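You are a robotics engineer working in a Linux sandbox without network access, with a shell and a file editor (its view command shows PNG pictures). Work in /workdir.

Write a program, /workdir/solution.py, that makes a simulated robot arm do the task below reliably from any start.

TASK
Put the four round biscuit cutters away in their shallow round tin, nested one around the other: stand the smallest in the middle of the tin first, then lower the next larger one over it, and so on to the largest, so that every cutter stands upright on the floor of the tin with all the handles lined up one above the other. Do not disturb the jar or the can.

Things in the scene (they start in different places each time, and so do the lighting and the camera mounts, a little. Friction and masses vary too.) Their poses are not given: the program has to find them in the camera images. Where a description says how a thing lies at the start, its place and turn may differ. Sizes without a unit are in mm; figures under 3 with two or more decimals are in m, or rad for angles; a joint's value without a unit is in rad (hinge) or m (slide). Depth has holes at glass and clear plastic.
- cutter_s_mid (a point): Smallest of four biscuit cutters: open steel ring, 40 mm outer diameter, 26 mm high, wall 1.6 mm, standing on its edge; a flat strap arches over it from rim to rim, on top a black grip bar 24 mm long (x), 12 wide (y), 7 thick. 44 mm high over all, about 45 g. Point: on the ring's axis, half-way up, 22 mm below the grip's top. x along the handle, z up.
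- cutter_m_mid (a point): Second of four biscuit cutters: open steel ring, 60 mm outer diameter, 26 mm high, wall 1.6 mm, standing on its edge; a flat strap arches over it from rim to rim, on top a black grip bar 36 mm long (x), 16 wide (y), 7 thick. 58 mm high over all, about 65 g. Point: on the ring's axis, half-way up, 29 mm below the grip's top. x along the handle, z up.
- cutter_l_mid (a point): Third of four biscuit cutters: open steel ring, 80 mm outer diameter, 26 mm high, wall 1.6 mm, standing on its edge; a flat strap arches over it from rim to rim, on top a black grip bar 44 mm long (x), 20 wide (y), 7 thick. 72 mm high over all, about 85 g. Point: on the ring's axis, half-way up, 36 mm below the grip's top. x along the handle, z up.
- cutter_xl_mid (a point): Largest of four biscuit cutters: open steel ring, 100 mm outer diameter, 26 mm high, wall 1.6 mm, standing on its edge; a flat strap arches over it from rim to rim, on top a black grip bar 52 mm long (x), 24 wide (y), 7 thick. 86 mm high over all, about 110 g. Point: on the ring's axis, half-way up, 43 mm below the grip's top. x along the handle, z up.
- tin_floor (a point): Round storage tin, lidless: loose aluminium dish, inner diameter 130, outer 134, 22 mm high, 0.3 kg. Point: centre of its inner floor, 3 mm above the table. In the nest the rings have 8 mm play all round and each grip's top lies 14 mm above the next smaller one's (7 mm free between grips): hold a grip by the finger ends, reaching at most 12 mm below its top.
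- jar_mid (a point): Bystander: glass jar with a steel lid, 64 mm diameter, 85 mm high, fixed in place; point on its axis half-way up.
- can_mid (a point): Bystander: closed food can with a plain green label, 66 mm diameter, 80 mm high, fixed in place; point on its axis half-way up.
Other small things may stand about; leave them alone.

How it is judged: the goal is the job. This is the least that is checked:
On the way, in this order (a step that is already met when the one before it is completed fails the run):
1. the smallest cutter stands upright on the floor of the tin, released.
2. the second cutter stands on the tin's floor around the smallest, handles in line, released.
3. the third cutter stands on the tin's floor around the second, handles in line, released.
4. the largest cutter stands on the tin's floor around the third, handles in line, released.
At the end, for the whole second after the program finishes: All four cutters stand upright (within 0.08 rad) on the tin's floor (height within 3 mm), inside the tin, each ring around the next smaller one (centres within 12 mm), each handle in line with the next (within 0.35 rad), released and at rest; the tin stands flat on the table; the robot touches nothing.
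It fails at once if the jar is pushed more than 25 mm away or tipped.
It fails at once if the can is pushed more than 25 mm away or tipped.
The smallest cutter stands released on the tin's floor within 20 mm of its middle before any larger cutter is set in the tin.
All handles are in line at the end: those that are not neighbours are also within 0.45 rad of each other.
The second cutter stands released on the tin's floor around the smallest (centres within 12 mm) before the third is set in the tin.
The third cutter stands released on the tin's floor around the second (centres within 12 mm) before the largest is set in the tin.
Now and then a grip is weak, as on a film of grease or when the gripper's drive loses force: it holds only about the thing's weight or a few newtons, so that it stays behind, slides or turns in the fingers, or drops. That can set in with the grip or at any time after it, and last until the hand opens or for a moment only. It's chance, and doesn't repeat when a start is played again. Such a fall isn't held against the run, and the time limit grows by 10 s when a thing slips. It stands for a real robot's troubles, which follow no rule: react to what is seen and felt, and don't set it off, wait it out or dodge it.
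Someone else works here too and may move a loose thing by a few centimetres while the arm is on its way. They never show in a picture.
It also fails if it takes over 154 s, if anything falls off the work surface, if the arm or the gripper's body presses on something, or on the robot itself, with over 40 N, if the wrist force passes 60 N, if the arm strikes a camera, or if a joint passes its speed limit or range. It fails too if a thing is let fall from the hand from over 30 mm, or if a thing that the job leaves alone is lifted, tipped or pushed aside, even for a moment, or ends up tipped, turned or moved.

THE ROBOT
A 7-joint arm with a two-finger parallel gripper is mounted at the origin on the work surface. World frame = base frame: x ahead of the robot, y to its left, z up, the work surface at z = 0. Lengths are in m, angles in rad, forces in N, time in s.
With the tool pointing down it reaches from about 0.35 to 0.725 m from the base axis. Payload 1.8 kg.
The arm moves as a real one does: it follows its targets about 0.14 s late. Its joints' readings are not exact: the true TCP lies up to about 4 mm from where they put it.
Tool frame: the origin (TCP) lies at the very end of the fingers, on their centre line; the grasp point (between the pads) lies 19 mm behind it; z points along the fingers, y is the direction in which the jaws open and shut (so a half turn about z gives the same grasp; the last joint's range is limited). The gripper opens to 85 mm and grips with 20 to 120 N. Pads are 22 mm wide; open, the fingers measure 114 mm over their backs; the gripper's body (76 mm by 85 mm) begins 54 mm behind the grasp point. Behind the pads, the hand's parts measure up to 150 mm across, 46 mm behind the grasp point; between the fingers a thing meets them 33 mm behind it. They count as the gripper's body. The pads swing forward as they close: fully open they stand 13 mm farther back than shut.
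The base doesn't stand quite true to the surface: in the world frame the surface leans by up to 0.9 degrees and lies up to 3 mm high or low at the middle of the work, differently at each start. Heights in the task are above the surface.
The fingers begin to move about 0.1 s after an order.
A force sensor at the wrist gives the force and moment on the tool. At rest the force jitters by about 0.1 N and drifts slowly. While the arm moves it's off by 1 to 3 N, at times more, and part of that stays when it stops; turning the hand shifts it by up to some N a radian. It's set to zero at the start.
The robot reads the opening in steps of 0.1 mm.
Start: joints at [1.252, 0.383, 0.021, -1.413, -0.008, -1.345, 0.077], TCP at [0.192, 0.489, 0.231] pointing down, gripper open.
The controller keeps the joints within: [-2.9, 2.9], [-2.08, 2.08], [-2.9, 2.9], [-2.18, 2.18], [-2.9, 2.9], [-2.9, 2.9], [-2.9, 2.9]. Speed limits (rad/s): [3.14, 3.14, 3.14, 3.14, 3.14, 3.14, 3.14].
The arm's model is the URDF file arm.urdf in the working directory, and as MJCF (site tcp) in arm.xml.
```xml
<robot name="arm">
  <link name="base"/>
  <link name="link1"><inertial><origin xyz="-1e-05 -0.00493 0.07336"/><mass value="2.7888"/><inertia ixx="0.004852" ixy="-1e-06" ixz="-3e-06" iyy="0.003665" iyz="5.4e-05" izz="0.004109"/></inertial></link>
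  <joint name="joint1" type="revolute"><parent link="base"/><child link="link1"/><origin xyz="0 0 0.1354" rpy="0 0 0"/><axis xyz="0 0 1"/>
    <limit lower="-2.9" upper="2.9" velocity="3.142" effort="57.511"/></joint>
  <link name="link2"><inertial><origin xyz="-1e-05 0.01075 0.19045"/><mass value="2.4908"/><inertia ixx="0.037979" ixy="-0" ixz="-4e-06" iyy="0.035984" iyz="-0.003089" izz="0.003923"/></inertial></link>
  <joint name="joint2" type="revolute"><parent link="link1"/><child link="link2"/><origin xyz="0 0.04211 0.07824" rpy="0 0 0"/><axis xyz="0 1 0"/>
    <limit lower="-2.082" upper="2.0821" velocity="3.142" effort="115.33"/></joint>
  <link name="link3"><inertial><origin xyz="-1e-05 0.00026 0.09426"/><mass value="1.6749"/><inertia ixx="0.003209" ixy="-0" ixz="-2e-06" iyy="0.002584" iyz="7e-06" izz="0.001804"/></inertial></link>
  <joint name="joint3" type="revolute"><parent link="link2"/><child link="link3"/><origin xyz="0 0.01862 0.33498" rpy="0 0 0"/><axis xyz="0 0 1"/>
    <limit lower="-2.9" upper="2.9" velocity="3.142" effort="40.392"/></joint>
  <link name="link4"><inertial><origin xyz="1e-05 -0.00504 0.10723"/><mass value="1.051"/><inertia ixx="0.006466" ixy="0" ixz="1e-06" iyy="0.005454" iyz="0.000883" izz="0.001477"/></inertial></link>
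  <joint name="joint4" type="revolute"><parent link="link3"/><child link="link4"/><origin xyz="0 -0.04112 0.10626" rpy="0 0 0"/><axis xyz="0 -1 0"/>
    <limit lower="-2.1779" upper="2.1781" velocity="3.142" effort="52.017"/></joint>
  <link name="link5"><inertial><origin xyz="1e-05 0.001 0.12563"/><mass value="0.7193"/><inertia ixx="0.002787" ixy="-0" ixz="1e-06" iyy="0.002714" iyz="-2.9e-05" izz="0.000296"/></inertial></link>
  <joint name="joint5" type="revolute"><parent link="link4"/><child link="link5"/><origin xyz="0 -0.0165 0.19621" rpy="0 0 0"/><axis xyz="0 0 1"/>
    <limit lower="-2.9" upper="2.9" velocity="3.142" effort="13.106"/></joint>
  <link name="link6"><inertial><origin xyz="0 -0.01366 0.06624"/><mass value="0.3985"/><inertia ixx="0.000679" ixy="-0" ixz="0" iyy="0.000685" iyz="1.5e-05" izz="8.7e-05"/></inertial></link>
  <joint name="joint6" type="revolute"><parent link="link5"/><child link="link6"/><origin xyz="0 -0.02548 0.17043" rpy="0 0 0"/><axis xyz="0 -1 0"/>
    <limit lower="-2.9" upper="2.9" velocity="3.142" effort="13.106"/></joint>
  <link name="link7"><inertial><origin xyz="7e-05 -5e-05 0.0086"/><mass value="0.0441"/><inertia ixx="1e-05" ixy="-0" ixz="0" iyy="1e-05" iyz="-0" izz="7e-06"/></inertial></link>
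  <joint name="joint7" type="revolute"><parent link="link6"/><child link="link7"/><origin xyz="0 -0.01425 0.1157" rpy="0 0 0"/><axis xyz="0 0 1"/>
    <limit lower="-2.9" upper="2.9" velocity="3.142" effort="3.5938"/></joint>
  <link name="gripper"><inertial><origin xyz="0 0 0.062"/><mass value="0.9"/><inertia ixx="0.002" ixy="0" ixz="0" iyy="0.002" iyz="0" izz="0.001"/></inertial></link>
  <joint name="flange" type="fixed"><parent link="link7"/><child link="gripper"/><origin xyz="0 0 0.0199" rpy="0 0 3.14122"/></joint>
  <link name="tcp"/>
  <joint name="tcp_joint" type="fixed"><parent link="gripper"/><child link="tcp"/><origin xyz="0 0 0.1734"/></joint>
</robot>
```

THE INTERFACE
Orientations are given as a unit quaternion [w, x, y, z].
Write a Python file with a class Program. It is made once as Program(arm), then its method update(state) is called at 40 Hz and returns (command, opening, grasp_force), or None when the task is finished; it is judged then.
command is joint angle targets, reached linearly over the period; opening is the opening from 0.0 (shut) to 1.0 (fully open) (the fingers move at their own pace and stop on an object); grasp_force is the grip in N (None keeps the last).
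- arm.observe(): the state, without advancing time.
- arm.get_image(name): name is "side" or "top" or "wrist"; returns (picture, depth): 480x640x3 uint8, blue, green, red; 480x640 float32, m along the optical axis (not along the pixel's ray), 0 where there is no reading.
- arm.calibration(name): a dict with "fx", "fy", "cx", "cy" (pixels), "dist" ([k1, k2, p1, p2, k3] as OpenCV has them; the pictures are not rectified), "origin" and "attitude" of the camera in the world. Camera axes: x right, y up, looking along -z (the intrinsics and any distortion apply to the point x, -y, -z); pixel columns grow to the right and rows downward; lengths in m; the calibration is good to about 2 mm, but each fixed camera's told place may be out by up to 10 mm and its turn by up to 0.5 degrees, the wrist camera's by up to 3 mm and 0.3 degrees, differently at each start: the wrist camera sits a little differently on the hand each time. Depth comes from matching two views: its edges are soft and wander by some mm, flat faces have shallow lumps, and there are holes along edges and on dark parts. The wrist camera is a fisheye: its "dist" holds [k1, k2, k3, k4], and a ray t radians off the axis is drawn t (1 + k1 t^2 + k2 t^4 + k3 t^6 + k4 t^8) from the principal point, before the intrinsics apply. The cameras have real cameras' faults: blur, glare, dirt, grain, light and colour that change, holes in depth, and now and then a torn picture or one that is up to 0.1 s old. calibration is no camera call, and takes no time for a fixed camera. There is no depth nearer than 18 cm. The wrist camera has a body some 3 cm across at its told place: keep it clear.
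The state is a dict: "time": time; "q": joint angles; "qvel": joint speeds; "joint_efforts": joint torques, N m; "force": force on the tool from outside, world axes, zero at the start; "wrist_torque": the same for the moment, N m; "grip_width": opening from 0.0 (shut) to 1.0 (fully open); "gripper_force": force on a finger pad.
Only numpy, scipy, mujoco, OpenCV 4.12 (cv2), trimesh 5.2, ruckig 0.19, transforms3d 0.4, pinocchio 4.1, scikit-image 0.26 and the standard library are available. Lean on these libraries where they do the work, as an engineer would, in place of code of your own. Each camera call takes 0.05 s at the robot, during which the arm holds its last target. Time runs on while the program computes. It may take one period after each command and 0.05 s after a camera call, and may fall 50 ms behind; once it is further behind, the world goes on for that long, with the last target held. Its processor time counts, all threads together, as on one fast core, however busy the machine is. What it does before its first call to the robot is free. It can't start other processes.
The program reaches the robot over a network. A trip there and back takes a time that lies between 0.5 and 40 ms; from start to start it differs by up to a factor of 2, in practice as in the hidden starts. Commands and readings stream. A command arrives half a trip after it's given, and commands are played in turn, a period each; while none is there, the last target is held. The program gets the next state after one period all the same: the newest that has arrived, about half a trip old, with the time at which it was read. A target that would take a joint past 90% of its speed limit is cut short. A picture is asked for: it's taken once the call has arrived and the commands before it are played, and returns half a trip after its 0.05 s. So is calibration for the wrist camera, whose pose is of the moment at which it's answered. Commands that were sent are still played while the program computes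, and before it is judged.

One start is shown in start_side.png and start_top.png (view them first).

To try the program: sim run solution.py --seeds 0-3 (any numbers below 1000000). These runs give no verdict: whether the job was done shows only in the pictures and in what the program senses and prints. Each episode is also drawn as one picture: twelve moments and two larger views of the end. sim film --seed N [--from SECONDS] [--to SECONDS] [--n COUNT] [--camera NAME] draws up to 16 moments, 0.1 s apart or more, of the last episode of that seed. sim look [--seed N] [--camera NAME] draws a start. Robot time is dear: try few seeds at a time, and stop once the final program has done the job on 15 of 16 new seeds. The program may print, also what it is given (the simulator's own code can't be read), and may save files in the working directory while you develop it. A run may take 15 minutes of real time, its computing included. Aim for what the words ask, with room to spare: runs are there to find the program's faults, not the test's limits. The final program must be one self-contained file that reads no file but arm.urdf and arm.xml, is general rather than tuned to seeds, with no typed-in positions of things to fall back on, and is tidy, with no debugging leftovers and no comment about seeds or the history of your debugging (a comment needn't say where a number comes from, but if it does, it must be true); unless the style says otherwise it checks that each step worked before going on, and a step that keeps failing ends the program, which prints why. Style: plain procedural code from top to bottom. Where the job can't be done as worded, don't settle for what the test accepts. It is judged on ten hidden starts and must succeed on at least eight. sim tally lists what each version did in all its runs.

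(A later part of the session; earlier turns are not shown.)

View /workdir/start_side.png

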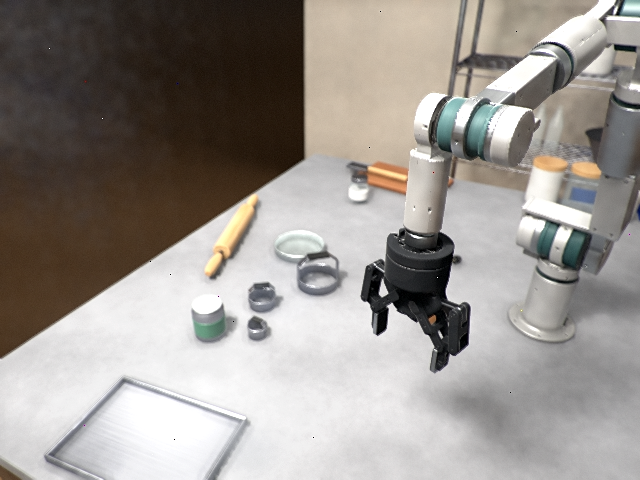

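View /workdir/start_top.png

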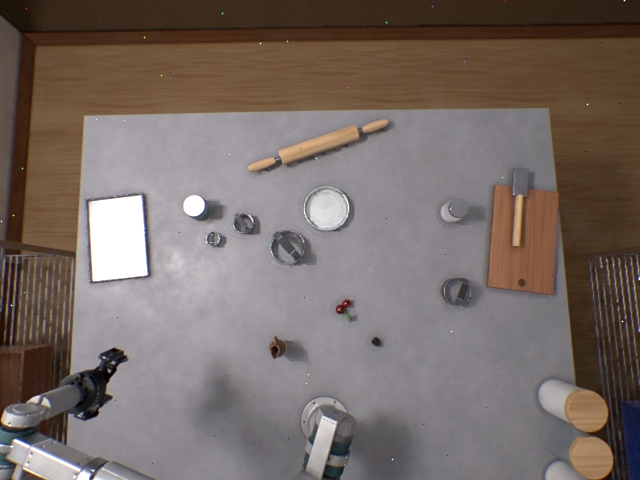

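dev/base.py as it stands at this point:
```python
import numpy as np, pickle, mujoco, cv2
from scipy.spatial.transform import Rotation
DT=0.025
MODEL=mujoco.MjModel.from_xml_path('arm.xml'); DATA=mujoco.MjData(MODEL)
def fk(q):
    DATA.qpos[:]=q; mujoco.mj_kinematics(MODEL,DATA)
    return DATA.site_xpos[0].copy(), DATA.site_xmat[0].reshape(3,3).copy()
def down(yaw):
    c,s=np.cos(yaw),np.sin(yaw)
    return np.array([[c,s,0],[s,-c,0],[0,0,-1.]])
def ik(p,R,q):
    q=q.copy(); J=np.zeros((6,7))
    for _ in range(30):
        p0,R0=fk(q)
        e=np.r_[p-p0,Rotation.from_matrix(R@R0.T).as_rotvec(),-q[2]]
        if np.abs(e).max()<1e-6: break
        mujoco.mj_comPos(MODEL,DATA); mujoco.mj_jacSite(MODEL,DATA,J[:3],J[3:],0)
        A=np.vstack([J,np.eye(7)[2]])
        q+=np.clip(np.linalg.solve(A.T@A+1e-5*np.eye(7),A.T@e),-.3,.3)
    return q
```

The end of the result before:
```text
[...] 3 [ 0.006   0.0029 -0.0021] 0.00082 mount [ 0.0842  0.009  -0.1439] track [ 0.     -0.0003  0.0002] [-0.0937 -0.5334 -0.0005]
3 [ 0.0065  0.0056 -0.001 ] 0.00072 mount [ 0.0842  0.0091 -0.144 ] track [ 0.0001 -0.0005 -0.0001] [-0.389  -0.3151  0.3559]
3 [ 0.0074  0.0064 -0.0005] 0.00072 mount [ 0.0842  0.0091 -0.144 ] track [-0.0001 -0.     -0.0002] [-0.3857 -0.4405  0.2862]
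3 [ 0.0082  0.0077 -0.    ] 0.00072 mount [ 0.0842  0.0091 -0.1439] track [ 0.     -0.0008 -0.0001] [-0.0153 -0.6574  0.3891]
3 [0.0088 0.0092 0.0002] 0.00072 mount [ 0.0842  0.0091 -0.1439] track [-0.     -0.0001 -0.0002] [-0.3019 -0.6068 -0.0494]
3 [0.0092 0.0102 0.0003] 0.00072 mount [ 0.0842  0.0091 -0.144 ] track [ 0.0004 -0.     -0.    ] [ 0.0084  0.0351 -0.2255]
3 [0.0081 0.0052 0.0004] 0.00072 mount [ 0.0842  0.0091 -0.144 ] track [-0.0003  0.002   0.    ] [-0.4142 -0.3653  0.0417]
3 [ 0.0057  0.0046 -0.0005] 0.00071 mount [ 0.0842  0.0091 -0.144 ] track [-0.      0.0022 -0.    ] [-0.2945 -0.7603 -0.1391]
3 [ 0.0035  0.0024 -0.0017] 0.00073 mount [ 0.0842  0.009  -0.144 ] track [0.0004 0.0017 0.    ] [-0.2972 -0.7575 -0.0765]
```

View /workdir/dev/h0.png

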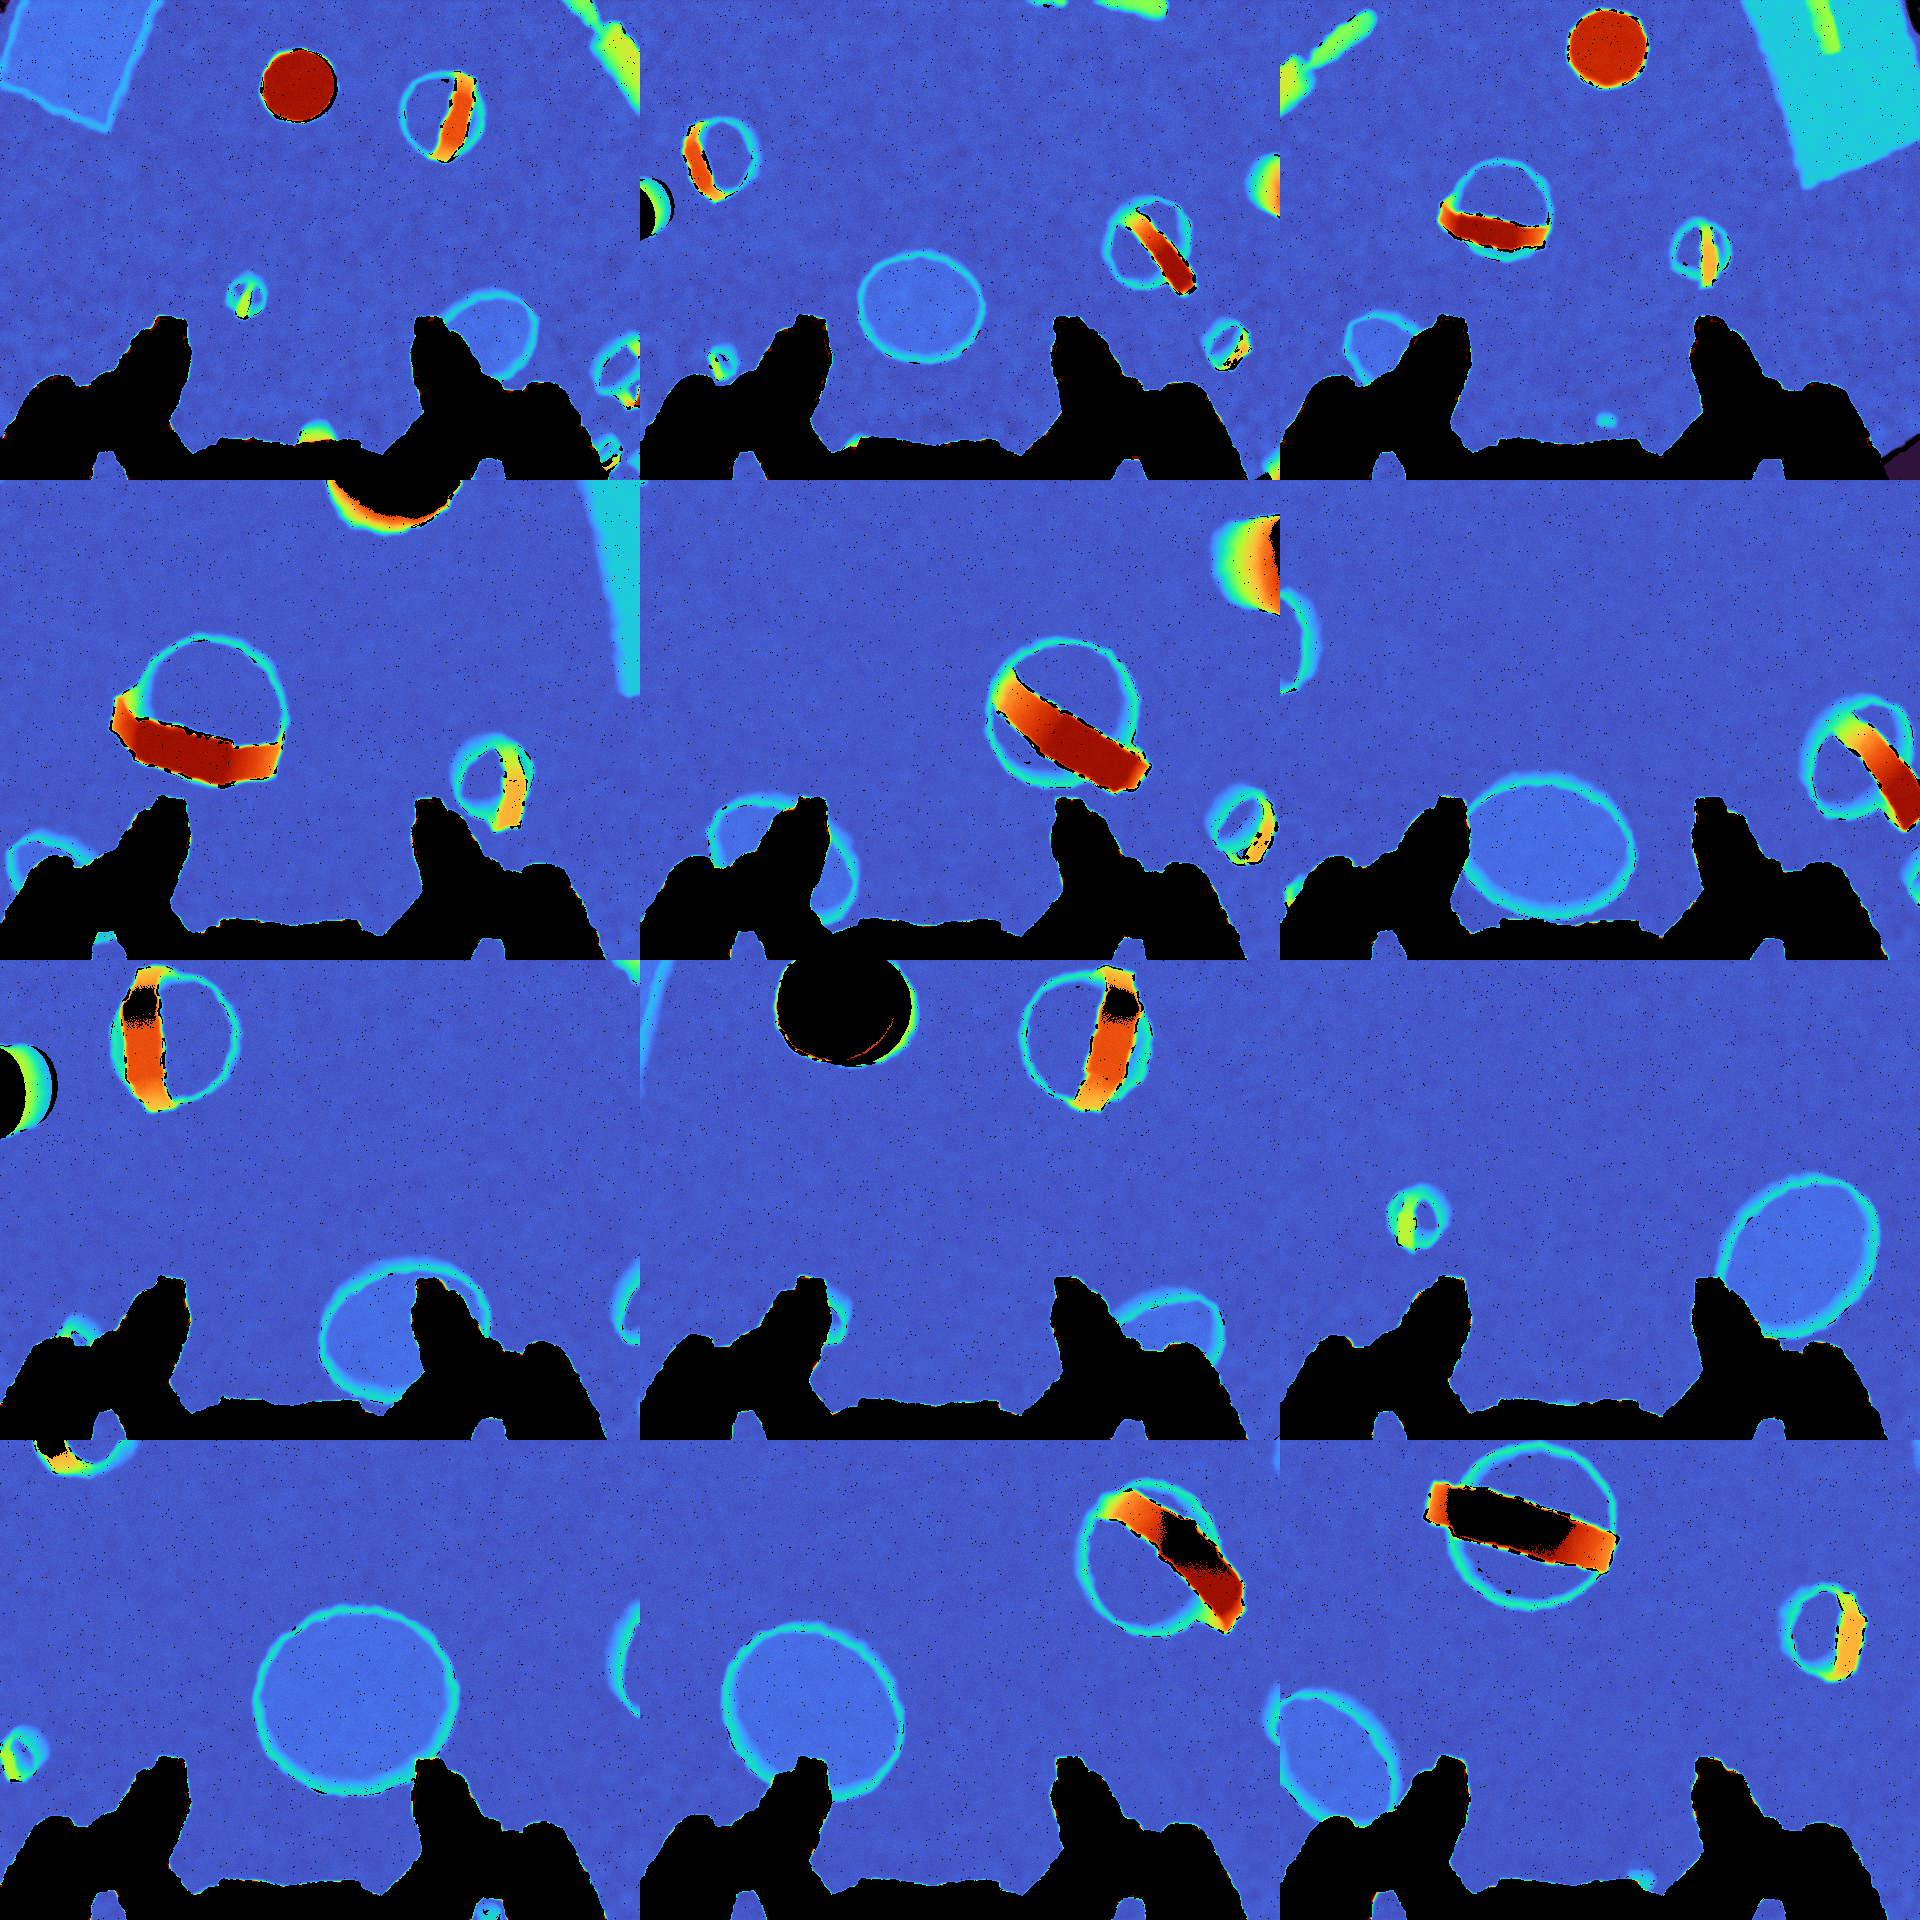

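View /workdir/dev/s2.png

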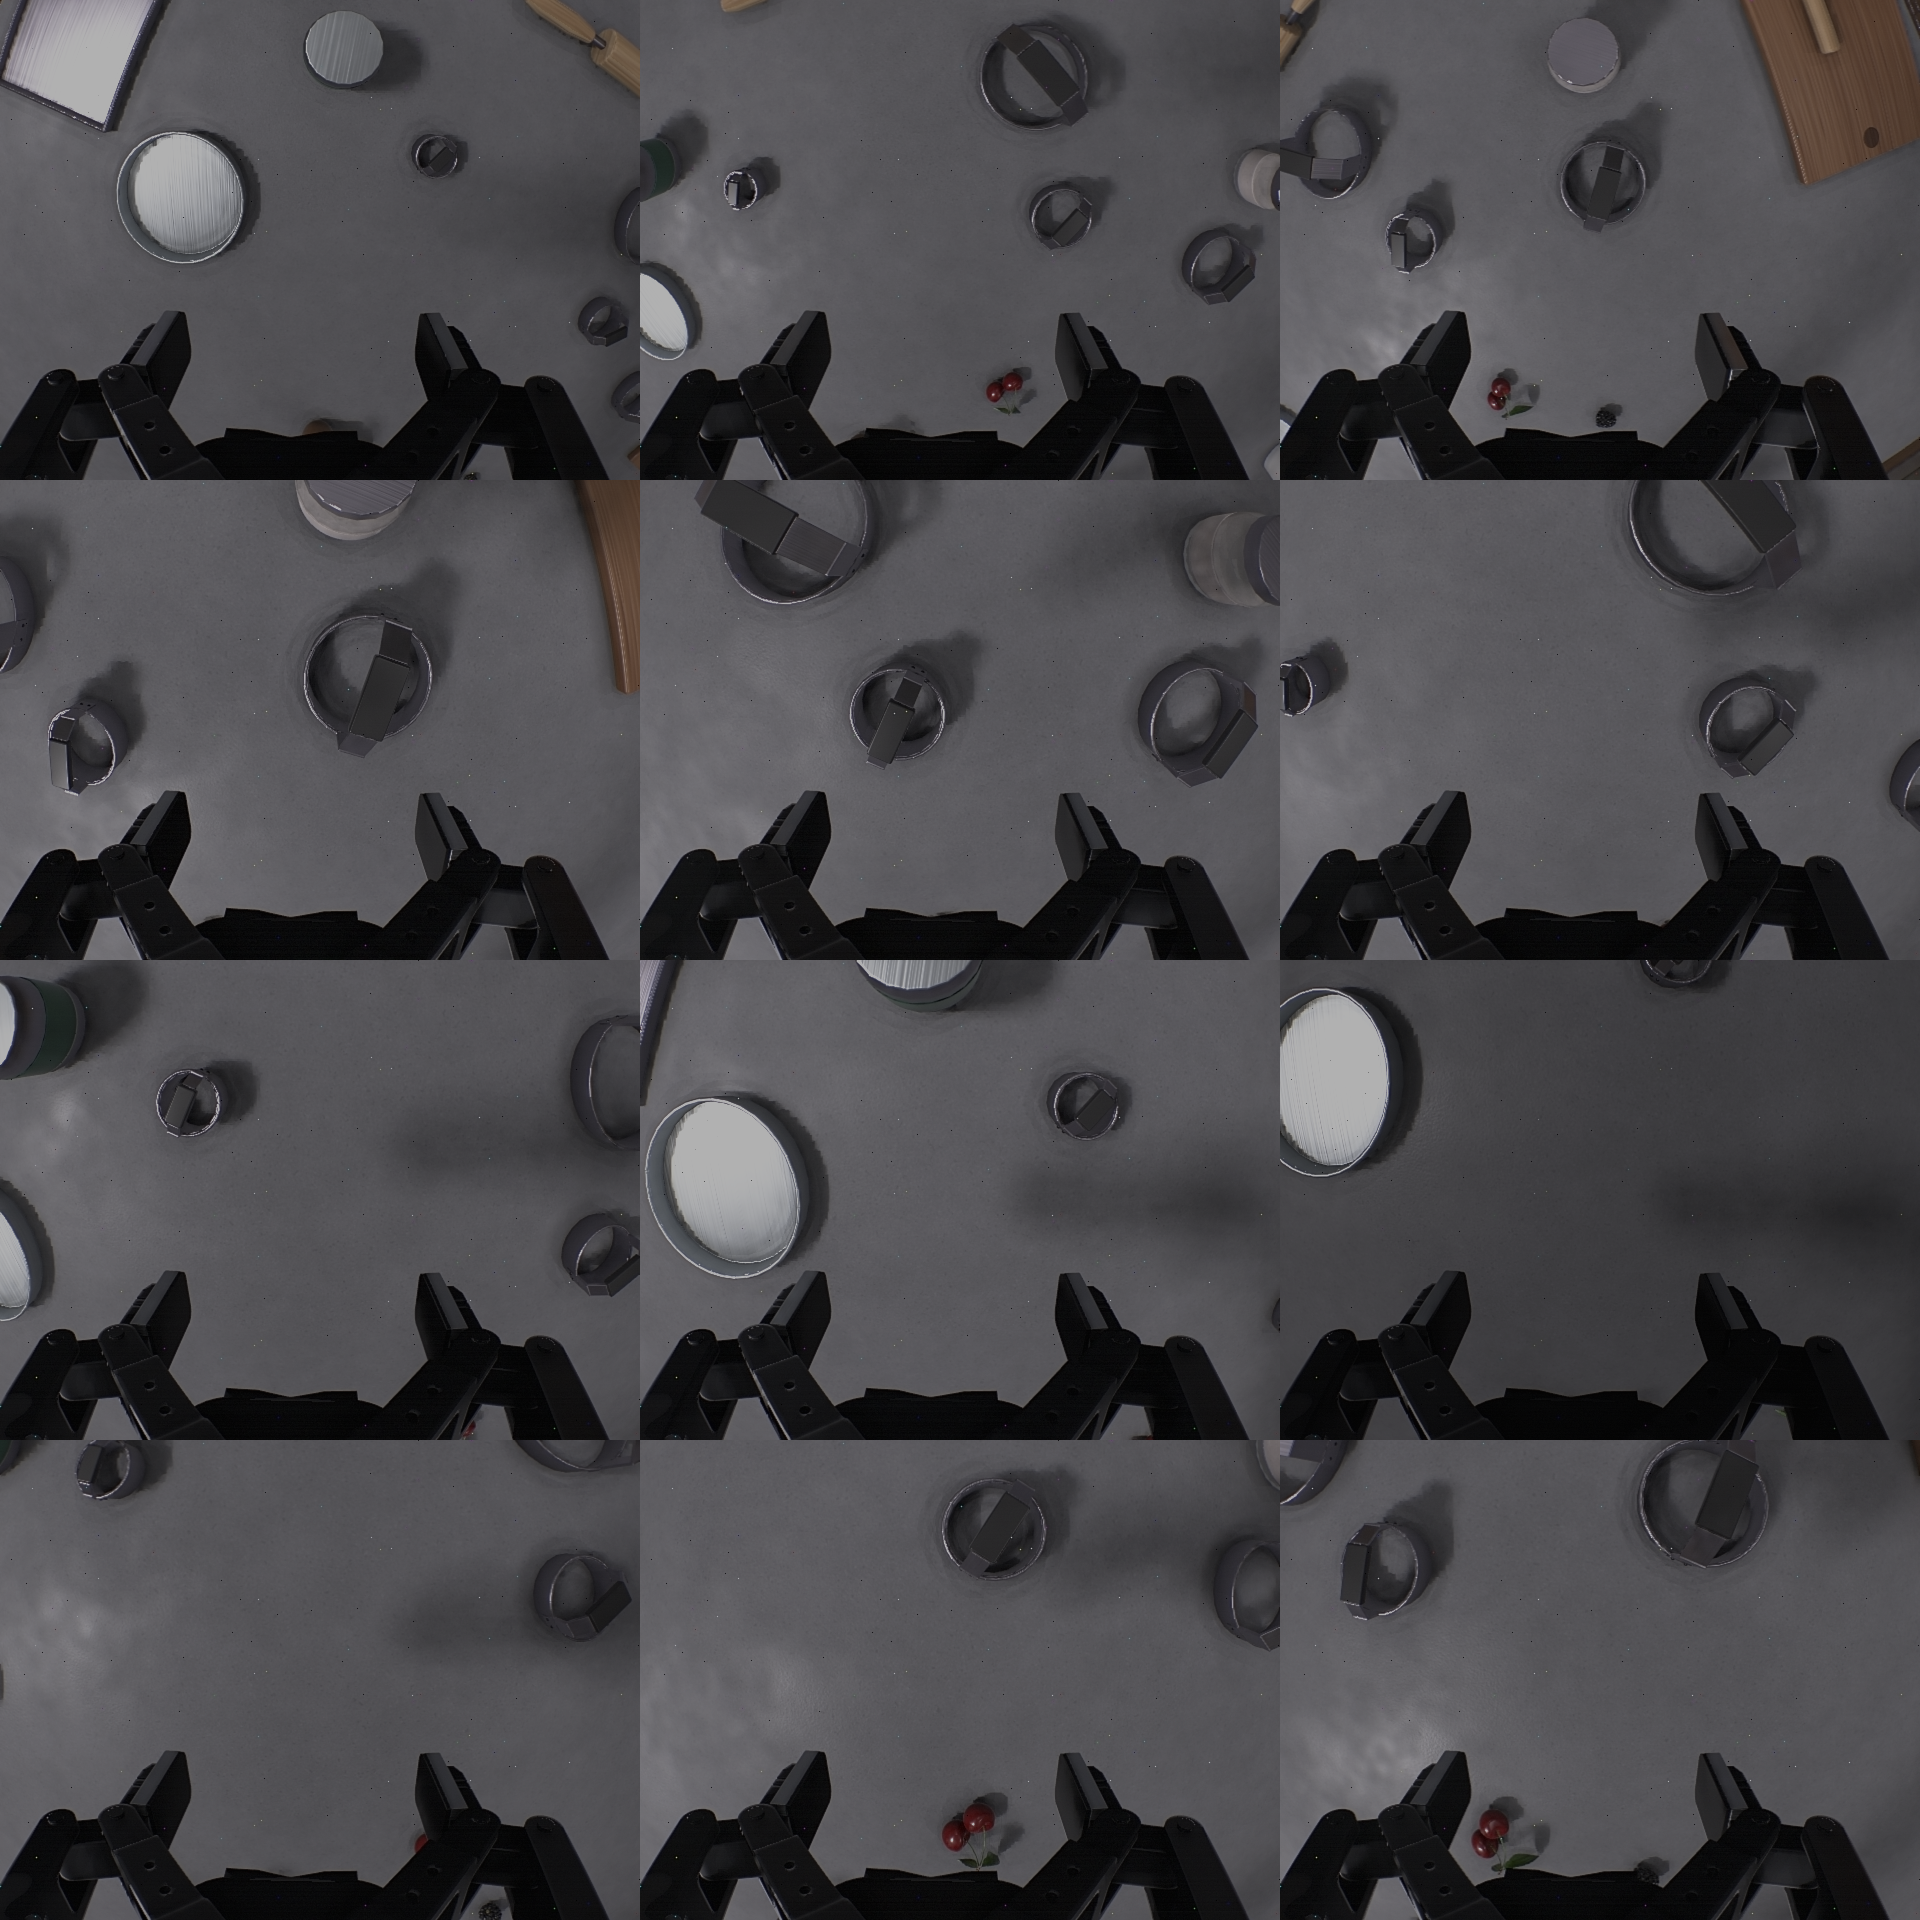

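```bash
cd /workdir; cat > dev/v3.py <<'E'
import pickle,glob,cv2,numpy as np,sys
sys.path.insert(0,'dev')
from base import *
np.set_printoptions(precision=1,suppress=True,linewidth=150)
f=sorted(glob.glob('data/s_*'))[2]
top,out,log=pickle.load(open(f,'rb'))
for i in list(range(62,130,2))+list(range(590,630,2)):
    st,q=log[i]; print(i,round(st['time'],3),(st['q']-q)*1e3,(fk(st['q'])[0]-fk(q)[0])*1e3,st['force'])
E
python dev/v3.py
cat > dev/v4.py <<'E'
import pickle,glob,cv2,numpy as np,sys
sys.path.insert(0,'dev')
from base import *
from scipy import ndimage
exec(open('dev/v2.py').read().split('for k,f')[0])
canv=np.zeros((1000,1200,3),'u1')
H0=[.044,.058,.072,.086]
for k,f in enumerate(sorted(glob.glob('data/s_*'))):
    top,out,log=pickle.load(open(f,'rb'))
    r=rays(out[0][0])
    for c,(im,D),st,q in out[3:]:
        Rc=Rotation.from_quat(c['attitude'],scalar_first=True).as_matrix()
        P=(r*D[...,None])@Rc.T+c['origin']
        m=(D>0)&(abs(P[...,2])<.015); X=P[m][::7]
        for t in (.01,.004,.002,.002):
            A=np.c_[X[:,:2]-[.5,0],np.ones(len(X))]; w=np.linalg.lstsq(A,X[:,2],rcond=None)[0]; e=A@w-X[:,2]; X=X[abs(e)<t]
        H=P[...,2]-(P[...,:2]-[.5,0])@w[:2]-w[2]
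        L,n=ndimage.label((H>.007)&(D>0))
        for j,s in enumerate(ndimage.find_objects(L)):
            m=L==j+1
            if m.sum()<1500 or s[0].start<5 or s[1].start<60 or s[1].stop>580 or s[0].stop>310: continue
            X=np.c_[P[m][:,:2],H[m]]; h=np.percentile(X[:,2],90)
            i=np.argmin(abs(np.array(H0)-h))
            T=X[abs(X[:,2]-H0[i])<.002]
            if len(T)<100 or D[m].min()<.183: continue
            cen=T[:,:2].mean(0); u,sv,V=np.linalg.svd(T[:,:2]-cen,full_matrices=False)
            if sv[0]/sv[1]<1.5: continue
            Y=(X[:,:2]-cen)@V.T
            print(k,i,h,sv/np.sqrt(len(T))*3.46)
            ox=300+600*(i%2); oy=480+500*(i//2)
            a=abs(Y[:,1])<.003
            canv[(oy-X[a,2]*5000).astype(int),(ox+Y[a,0]*5000).astype(int)]=255
            a=abs(Y[:,0])<.003
            canv[(oy-X[a,2]*5000).astype(int),(ox+Y[a,1]*5000).astype(int)]=(0,160,255)
for i in range(4):
    ox=300+600*(i%2); oy=480+500*(i//2)
    for z in range(0,91,10): cv2.line(canv,(ox-280,oy-z*5),(ox+280,oy-z*5),(0,70,0))
    for x in range(-50,51,10): cv2.line(canv,(ox+x*5,oy),(ox+x*5,oy-450),(0,70,0))
cv2.imwrite('dev/a.png',canv)
E
python dev/v4.py
```

View /workdir/dev/a.png

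```text
62 1.717 [ 1.1 -0.4  2.4 -0.4  1.4  0.2 -0.7] [-1.2  1.9 -0.1] [ 0.3 -0.1  0.1]
64 1.767 [ 4.1 -0.3  2.5 -0.4  1.   0.1 -0.5] [-2.   3.3 -0.1] [ 0.2 -0.5  0.1]
66 1.817 [11.5 -0.2  2.2 -0.3  0.5  0.1 -0.5] [-4.1  6.8 -0.1] [ 0.3 -0.4 -0.2]
68 1.867 [21.3 -0.2  2.4 -0.1  5.5  0.1 -0.5] [-7.9 13.  -0.2] [-0.2  0.9 -0.1]
70 1.917 [34.1 -0.1  2.6 -0.1  4.   0.1 -0.4] [-11.2  19.2  -0.2] [0.3 1.  0.1]
72 1.967 [48.4 -0.2  2.5 -0.   2.3  0.2 -0.3] [-14.7  26.1  -0.1] [-0.1  0.4  0.6]
74 2.017 [63.7 -0.1  2.2 -0.1  3.1  0.2 -0.2] [-18.5  34.3  -0.2] [0.2 0.9 0.4]
76 2.067 [79.2 -0.2  2.3 -0.1  3.6  0.2 -0.2] [-21.7  42.9  -0.2] [0.8 1.2 0.8]
78 2.117 [93.6 -0.1  2.2 -0.1  3.3  0.2 -0.2] [-24.   51.   -0.2] [ 0.2  0.7 -0.1]
80 2.167 [106.3  -0.1   2.2  -0.1   2.9   0.1  -0.2] [-25.   58.4  -0.2] [0.2 1.4 0.6]
82 2.217 [116.5  -0.1   2.1  -0.1   2.4   0.2  -0.2] [-24.8  64.7  -0.2] [0.5 1.2 0.1]
84 2.267 [123.5  -0.2   1.9  -0.1   1.8   0.2  -0.2] [-23.4  69.2  -0.1] [0.1 0.5 0.2]
86 2.317 [127.2  -0.1   1.4  -0.1   0.5   0.2  -0.2] [-20.9  71.6  -0.1] [ 0.2  0.1 -0.3]
88 2.367 [127.2   0.1   0.8  -0.1  -0.9   0.2  -0.2] [-17.6  71.7  -0.1] [0.  0.2 0.2]
90 2.417 [123.5   0.2   0.3  -0.1  -1.8   0.2  -0.2] [-14.1  69.8  -0.1] [-0.  -1.7  0. ]
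92 2.467 [116.3   0.4  -0.2  -0.1  -2.7   0.2  -0.2] [-10.6  65.7  -0.1] [ 0.1 -0.7  0.3]
94 2.517 [105.    0.3  -0.3  -0.1  -2.4   0.2  -0.2] [-7.4 59.5 -0.1] [ 0.9 -0.6 -0.2]
96 2.567 [89.3  0.3 -0.4 -0.1 -2.4  0.2 -0.2] [-4.6 50.6 -0.1] [ 2.2 -1.2  0.1]
98 2.617 [73.4  0.5 -2.8 -0.2 -9.5  0.1 -0.2] [-2.3 38.2  0.2] [ 1.1 -1.7  0. ]
100 2.667 [57.3  0.4 -6.2  0.2 -6.7  0.1 -0.1] [-1.2 28.2  0.4] [ 1.4 -1.   1.1]
102 2.717 [41.1  0.5 -6.6  0.1 -8.3 -0.4 -0.2] [-0.6 18.   0.4] [ 0.7 -1.4 -0.1]
104 2.767 [25.7  0.3 -6.4  0.2 -7.   0.  -0.2] [-0.2  9.6  0.5] [ 1.2 -1.8  0.2]
106 2.817 [12.9  0.5 -4.9  0.1 -7.7 -0.5 -0.2] [-0.2  2.7  0.3] [ 1.  -1.8  0.3]
108 2.867 [ 4.2  0.3 -2.9  0.2 -6.8 -0.6 -0.2] [-0.1 -1.   0.3] [ 0.1 -1.3 -0.1]
110 2.917 [ 0.4  0.4 -2.5  0.1 -0.9 -0.4 -0.2] [-0.2 -1.3 -0.1] [ 0.9 -0.2 -0.3]
112 2.967 [-1.   0.4 -2.   0.1 -0.1 -0.4 -0.2] [-0.2 -1.6 -0.1] [ 1.1 -0.1  0.1]
114 3.017 [-1.2  0.3 -1.8  0.2 -1.6 -0.4 -0.2] [-0.1 -2.1  0. ] [ 1.  -0.4  0.2]
116 3.067 [-1.2  0.4 -1.3  0.1 -0.1 -0.4 -0. ] [-0.1 -1.3 -0.2] [ 0.7 -0.3 -0.3]
118 3.117 [-0.3  0.4 -0.9  0.1  0.1 -0.3 -0. ] [-0.1 -0.6 -0.1] [ 0.4 -0.3 -0.2]
120 3.167 [ 1.3  0.4 -0.7  0.1 -0.8 -0.4  0. ] [-0.1  0.2 -0.1] [ 0.5 -0.8  0.2]
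122 3.3 [ 3.9  0.5  0.4  0.   3.7 -0.  -0. ] [-0.1  3.6 -0.4] [0.1 0.4 0.3]
124 3.35 [ 4.9  0.4  0.2  0.2 -1.2  0.1  0. ] [ 0.2  2.5 -0.1] [ 0.6 -0.6  0.5]
126 3.4 [ 8.3  0.4  0.2  0.1 -0.5 -0.3  0. ] [-0.   4.8 -0.2] [ 0.5 -0.7 -0.3]
128 3.45 [16.5  0.4  0.5  0.1  1.3 -0.1  0. ] [ 0.1 10.2 -0.3] [ 0.4 -0.4 -0.4]
590 15.575 [20.   0.  -2.1  0.  -5.4  2.2  0. ] [-0.4  7.1  0.3] [ 0.5 -1.5 -0.6]
592 15.625 [12.3 -0.1 -3.1 -0.  -1.9  1.9  0.1] [-0.1  3.9  0.2] [ 0.2 -1.   0. ]
594 15.675 [ 6.2 -0.1 -0.7  0.  -3.3 -0.4 -0. ] [-0.2  1.7  0.2] [ 0.6 -1.7  0.4]
596 15.725 [ 2.6 -0.1 -0.5  0.   2.4  0.1 -0. ] [-0.3  1.6 -0. ] [ 0.3  0.4 -0.2]
598 15.775 [ 1.1 -0.1 -0.5  0.1 -1.3  0.2 -0. ] [ 0.1 -0.1  0.1] [ 1.  -0.7  0.1]
600 15.825 [-0.4 -0.1 -0.5  0.  -0.1  1.2 -0. ] [ 0.4 -0.3  0.1] [ 0.7 -0.2  0. ]
602 15.875 [-0.5 -0.2 -0.5  0.   0.3  1.2  0. ] [ 0.4 -0.3  0.1] [0.6 0.1 0.1]
604 15.925 [ 0.2 -0.1 -0.5 -0.  -0.5  1.  -0. ] [ 0.3 -0.2  0.1] [ 0.3 -0.2  0.3]
606 15.975 [ 0.9 -0.1 -0.2 -0.   0.8  0.7 -0. ] [0.1 0.6 0. ] [ 0.4 -0.2  0.2]
608 16.025 [ 2.7 -0.1 -0.   0.  -0.5  0.7  0. ] [0.1 1.2 0.1] [ 0.5 -0.7  0. ]
610 16.158 [ 4.3 -0.1  0.7  0.1  0.5 -0.1 -0. ] [-0.4  2.5  0. ] [ 0.4 -0.7  0. ]
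612 16.208 [ 4.1 -0.2  0.5  0.  -0.9  0.4 -0. ] [-0.1  1.9  0.1] [ 0.9 -0.9  0.1]
614 16.258 [ 5.8 -0.1  0.6  0.   1.1  0.6 -0. ] [-0.3  3.3  0. ] [ 0.9 -0.3 -0.4]
616 16.308 [ 9.7 -0.1  0.8  0.   1.8  0.3 -0. ] [-0.7  5.3 -0. ] [ 0.8 -0.  -0.1]
618 16.358 [15.2 -0.1  0.7  0.   1.1  0.2 -0. ] [-1.   7.7  0. ] [ 0.6 -0.2 -0. ]
620 16.408 [22.3 -0.1  0.8 -0.   1.4  0.2  0. ] [-1.5 11.1 -0. ] [ 0.4 -0.2  0.1]
622 16.458 [30.4 -0.2  0.9  0.   2.4  0.2 -0. ] [-1.9 15.2 -0. ] [1.2 0.5 0.1]
624 16.508 [38.7 -0.1  0.8  0.   2.1  0.2 -0. ] [-2.1 19.  -0. ] [0.8 0.5 0.3]
626 16.558 [46.6 -0.2  0.8  0.   1.9  0.2 -0. ] [-2.2 22.7  0. ] [ 1.   0.2 -0.7]
628 16.608 [53.8 -0.1  0.8  0.   2.   0.2 -0. ] [-2.1 26.2 -0. ] [ 1.   0.2 -0.6]
0 3 0.08624226933149089 [0.0511 0.0215]
Traceback (most recent call last):
  File "/workdir/dev/v4.py", line 34, in <module>
    canv[(oy-X[a,2]*5000).astype(int),(ox+Y[a,1]*5000).astype(int)]=(0,160,255)
    ~~~~^^^^^^^^^^^^^^^^^^^^^^^^^^^^^^^^^^^^^^^^^^^^^^^^^^^^^^^^^^^
IndexError: index 1215 is out of bounds for axis 1 with size 1200
```

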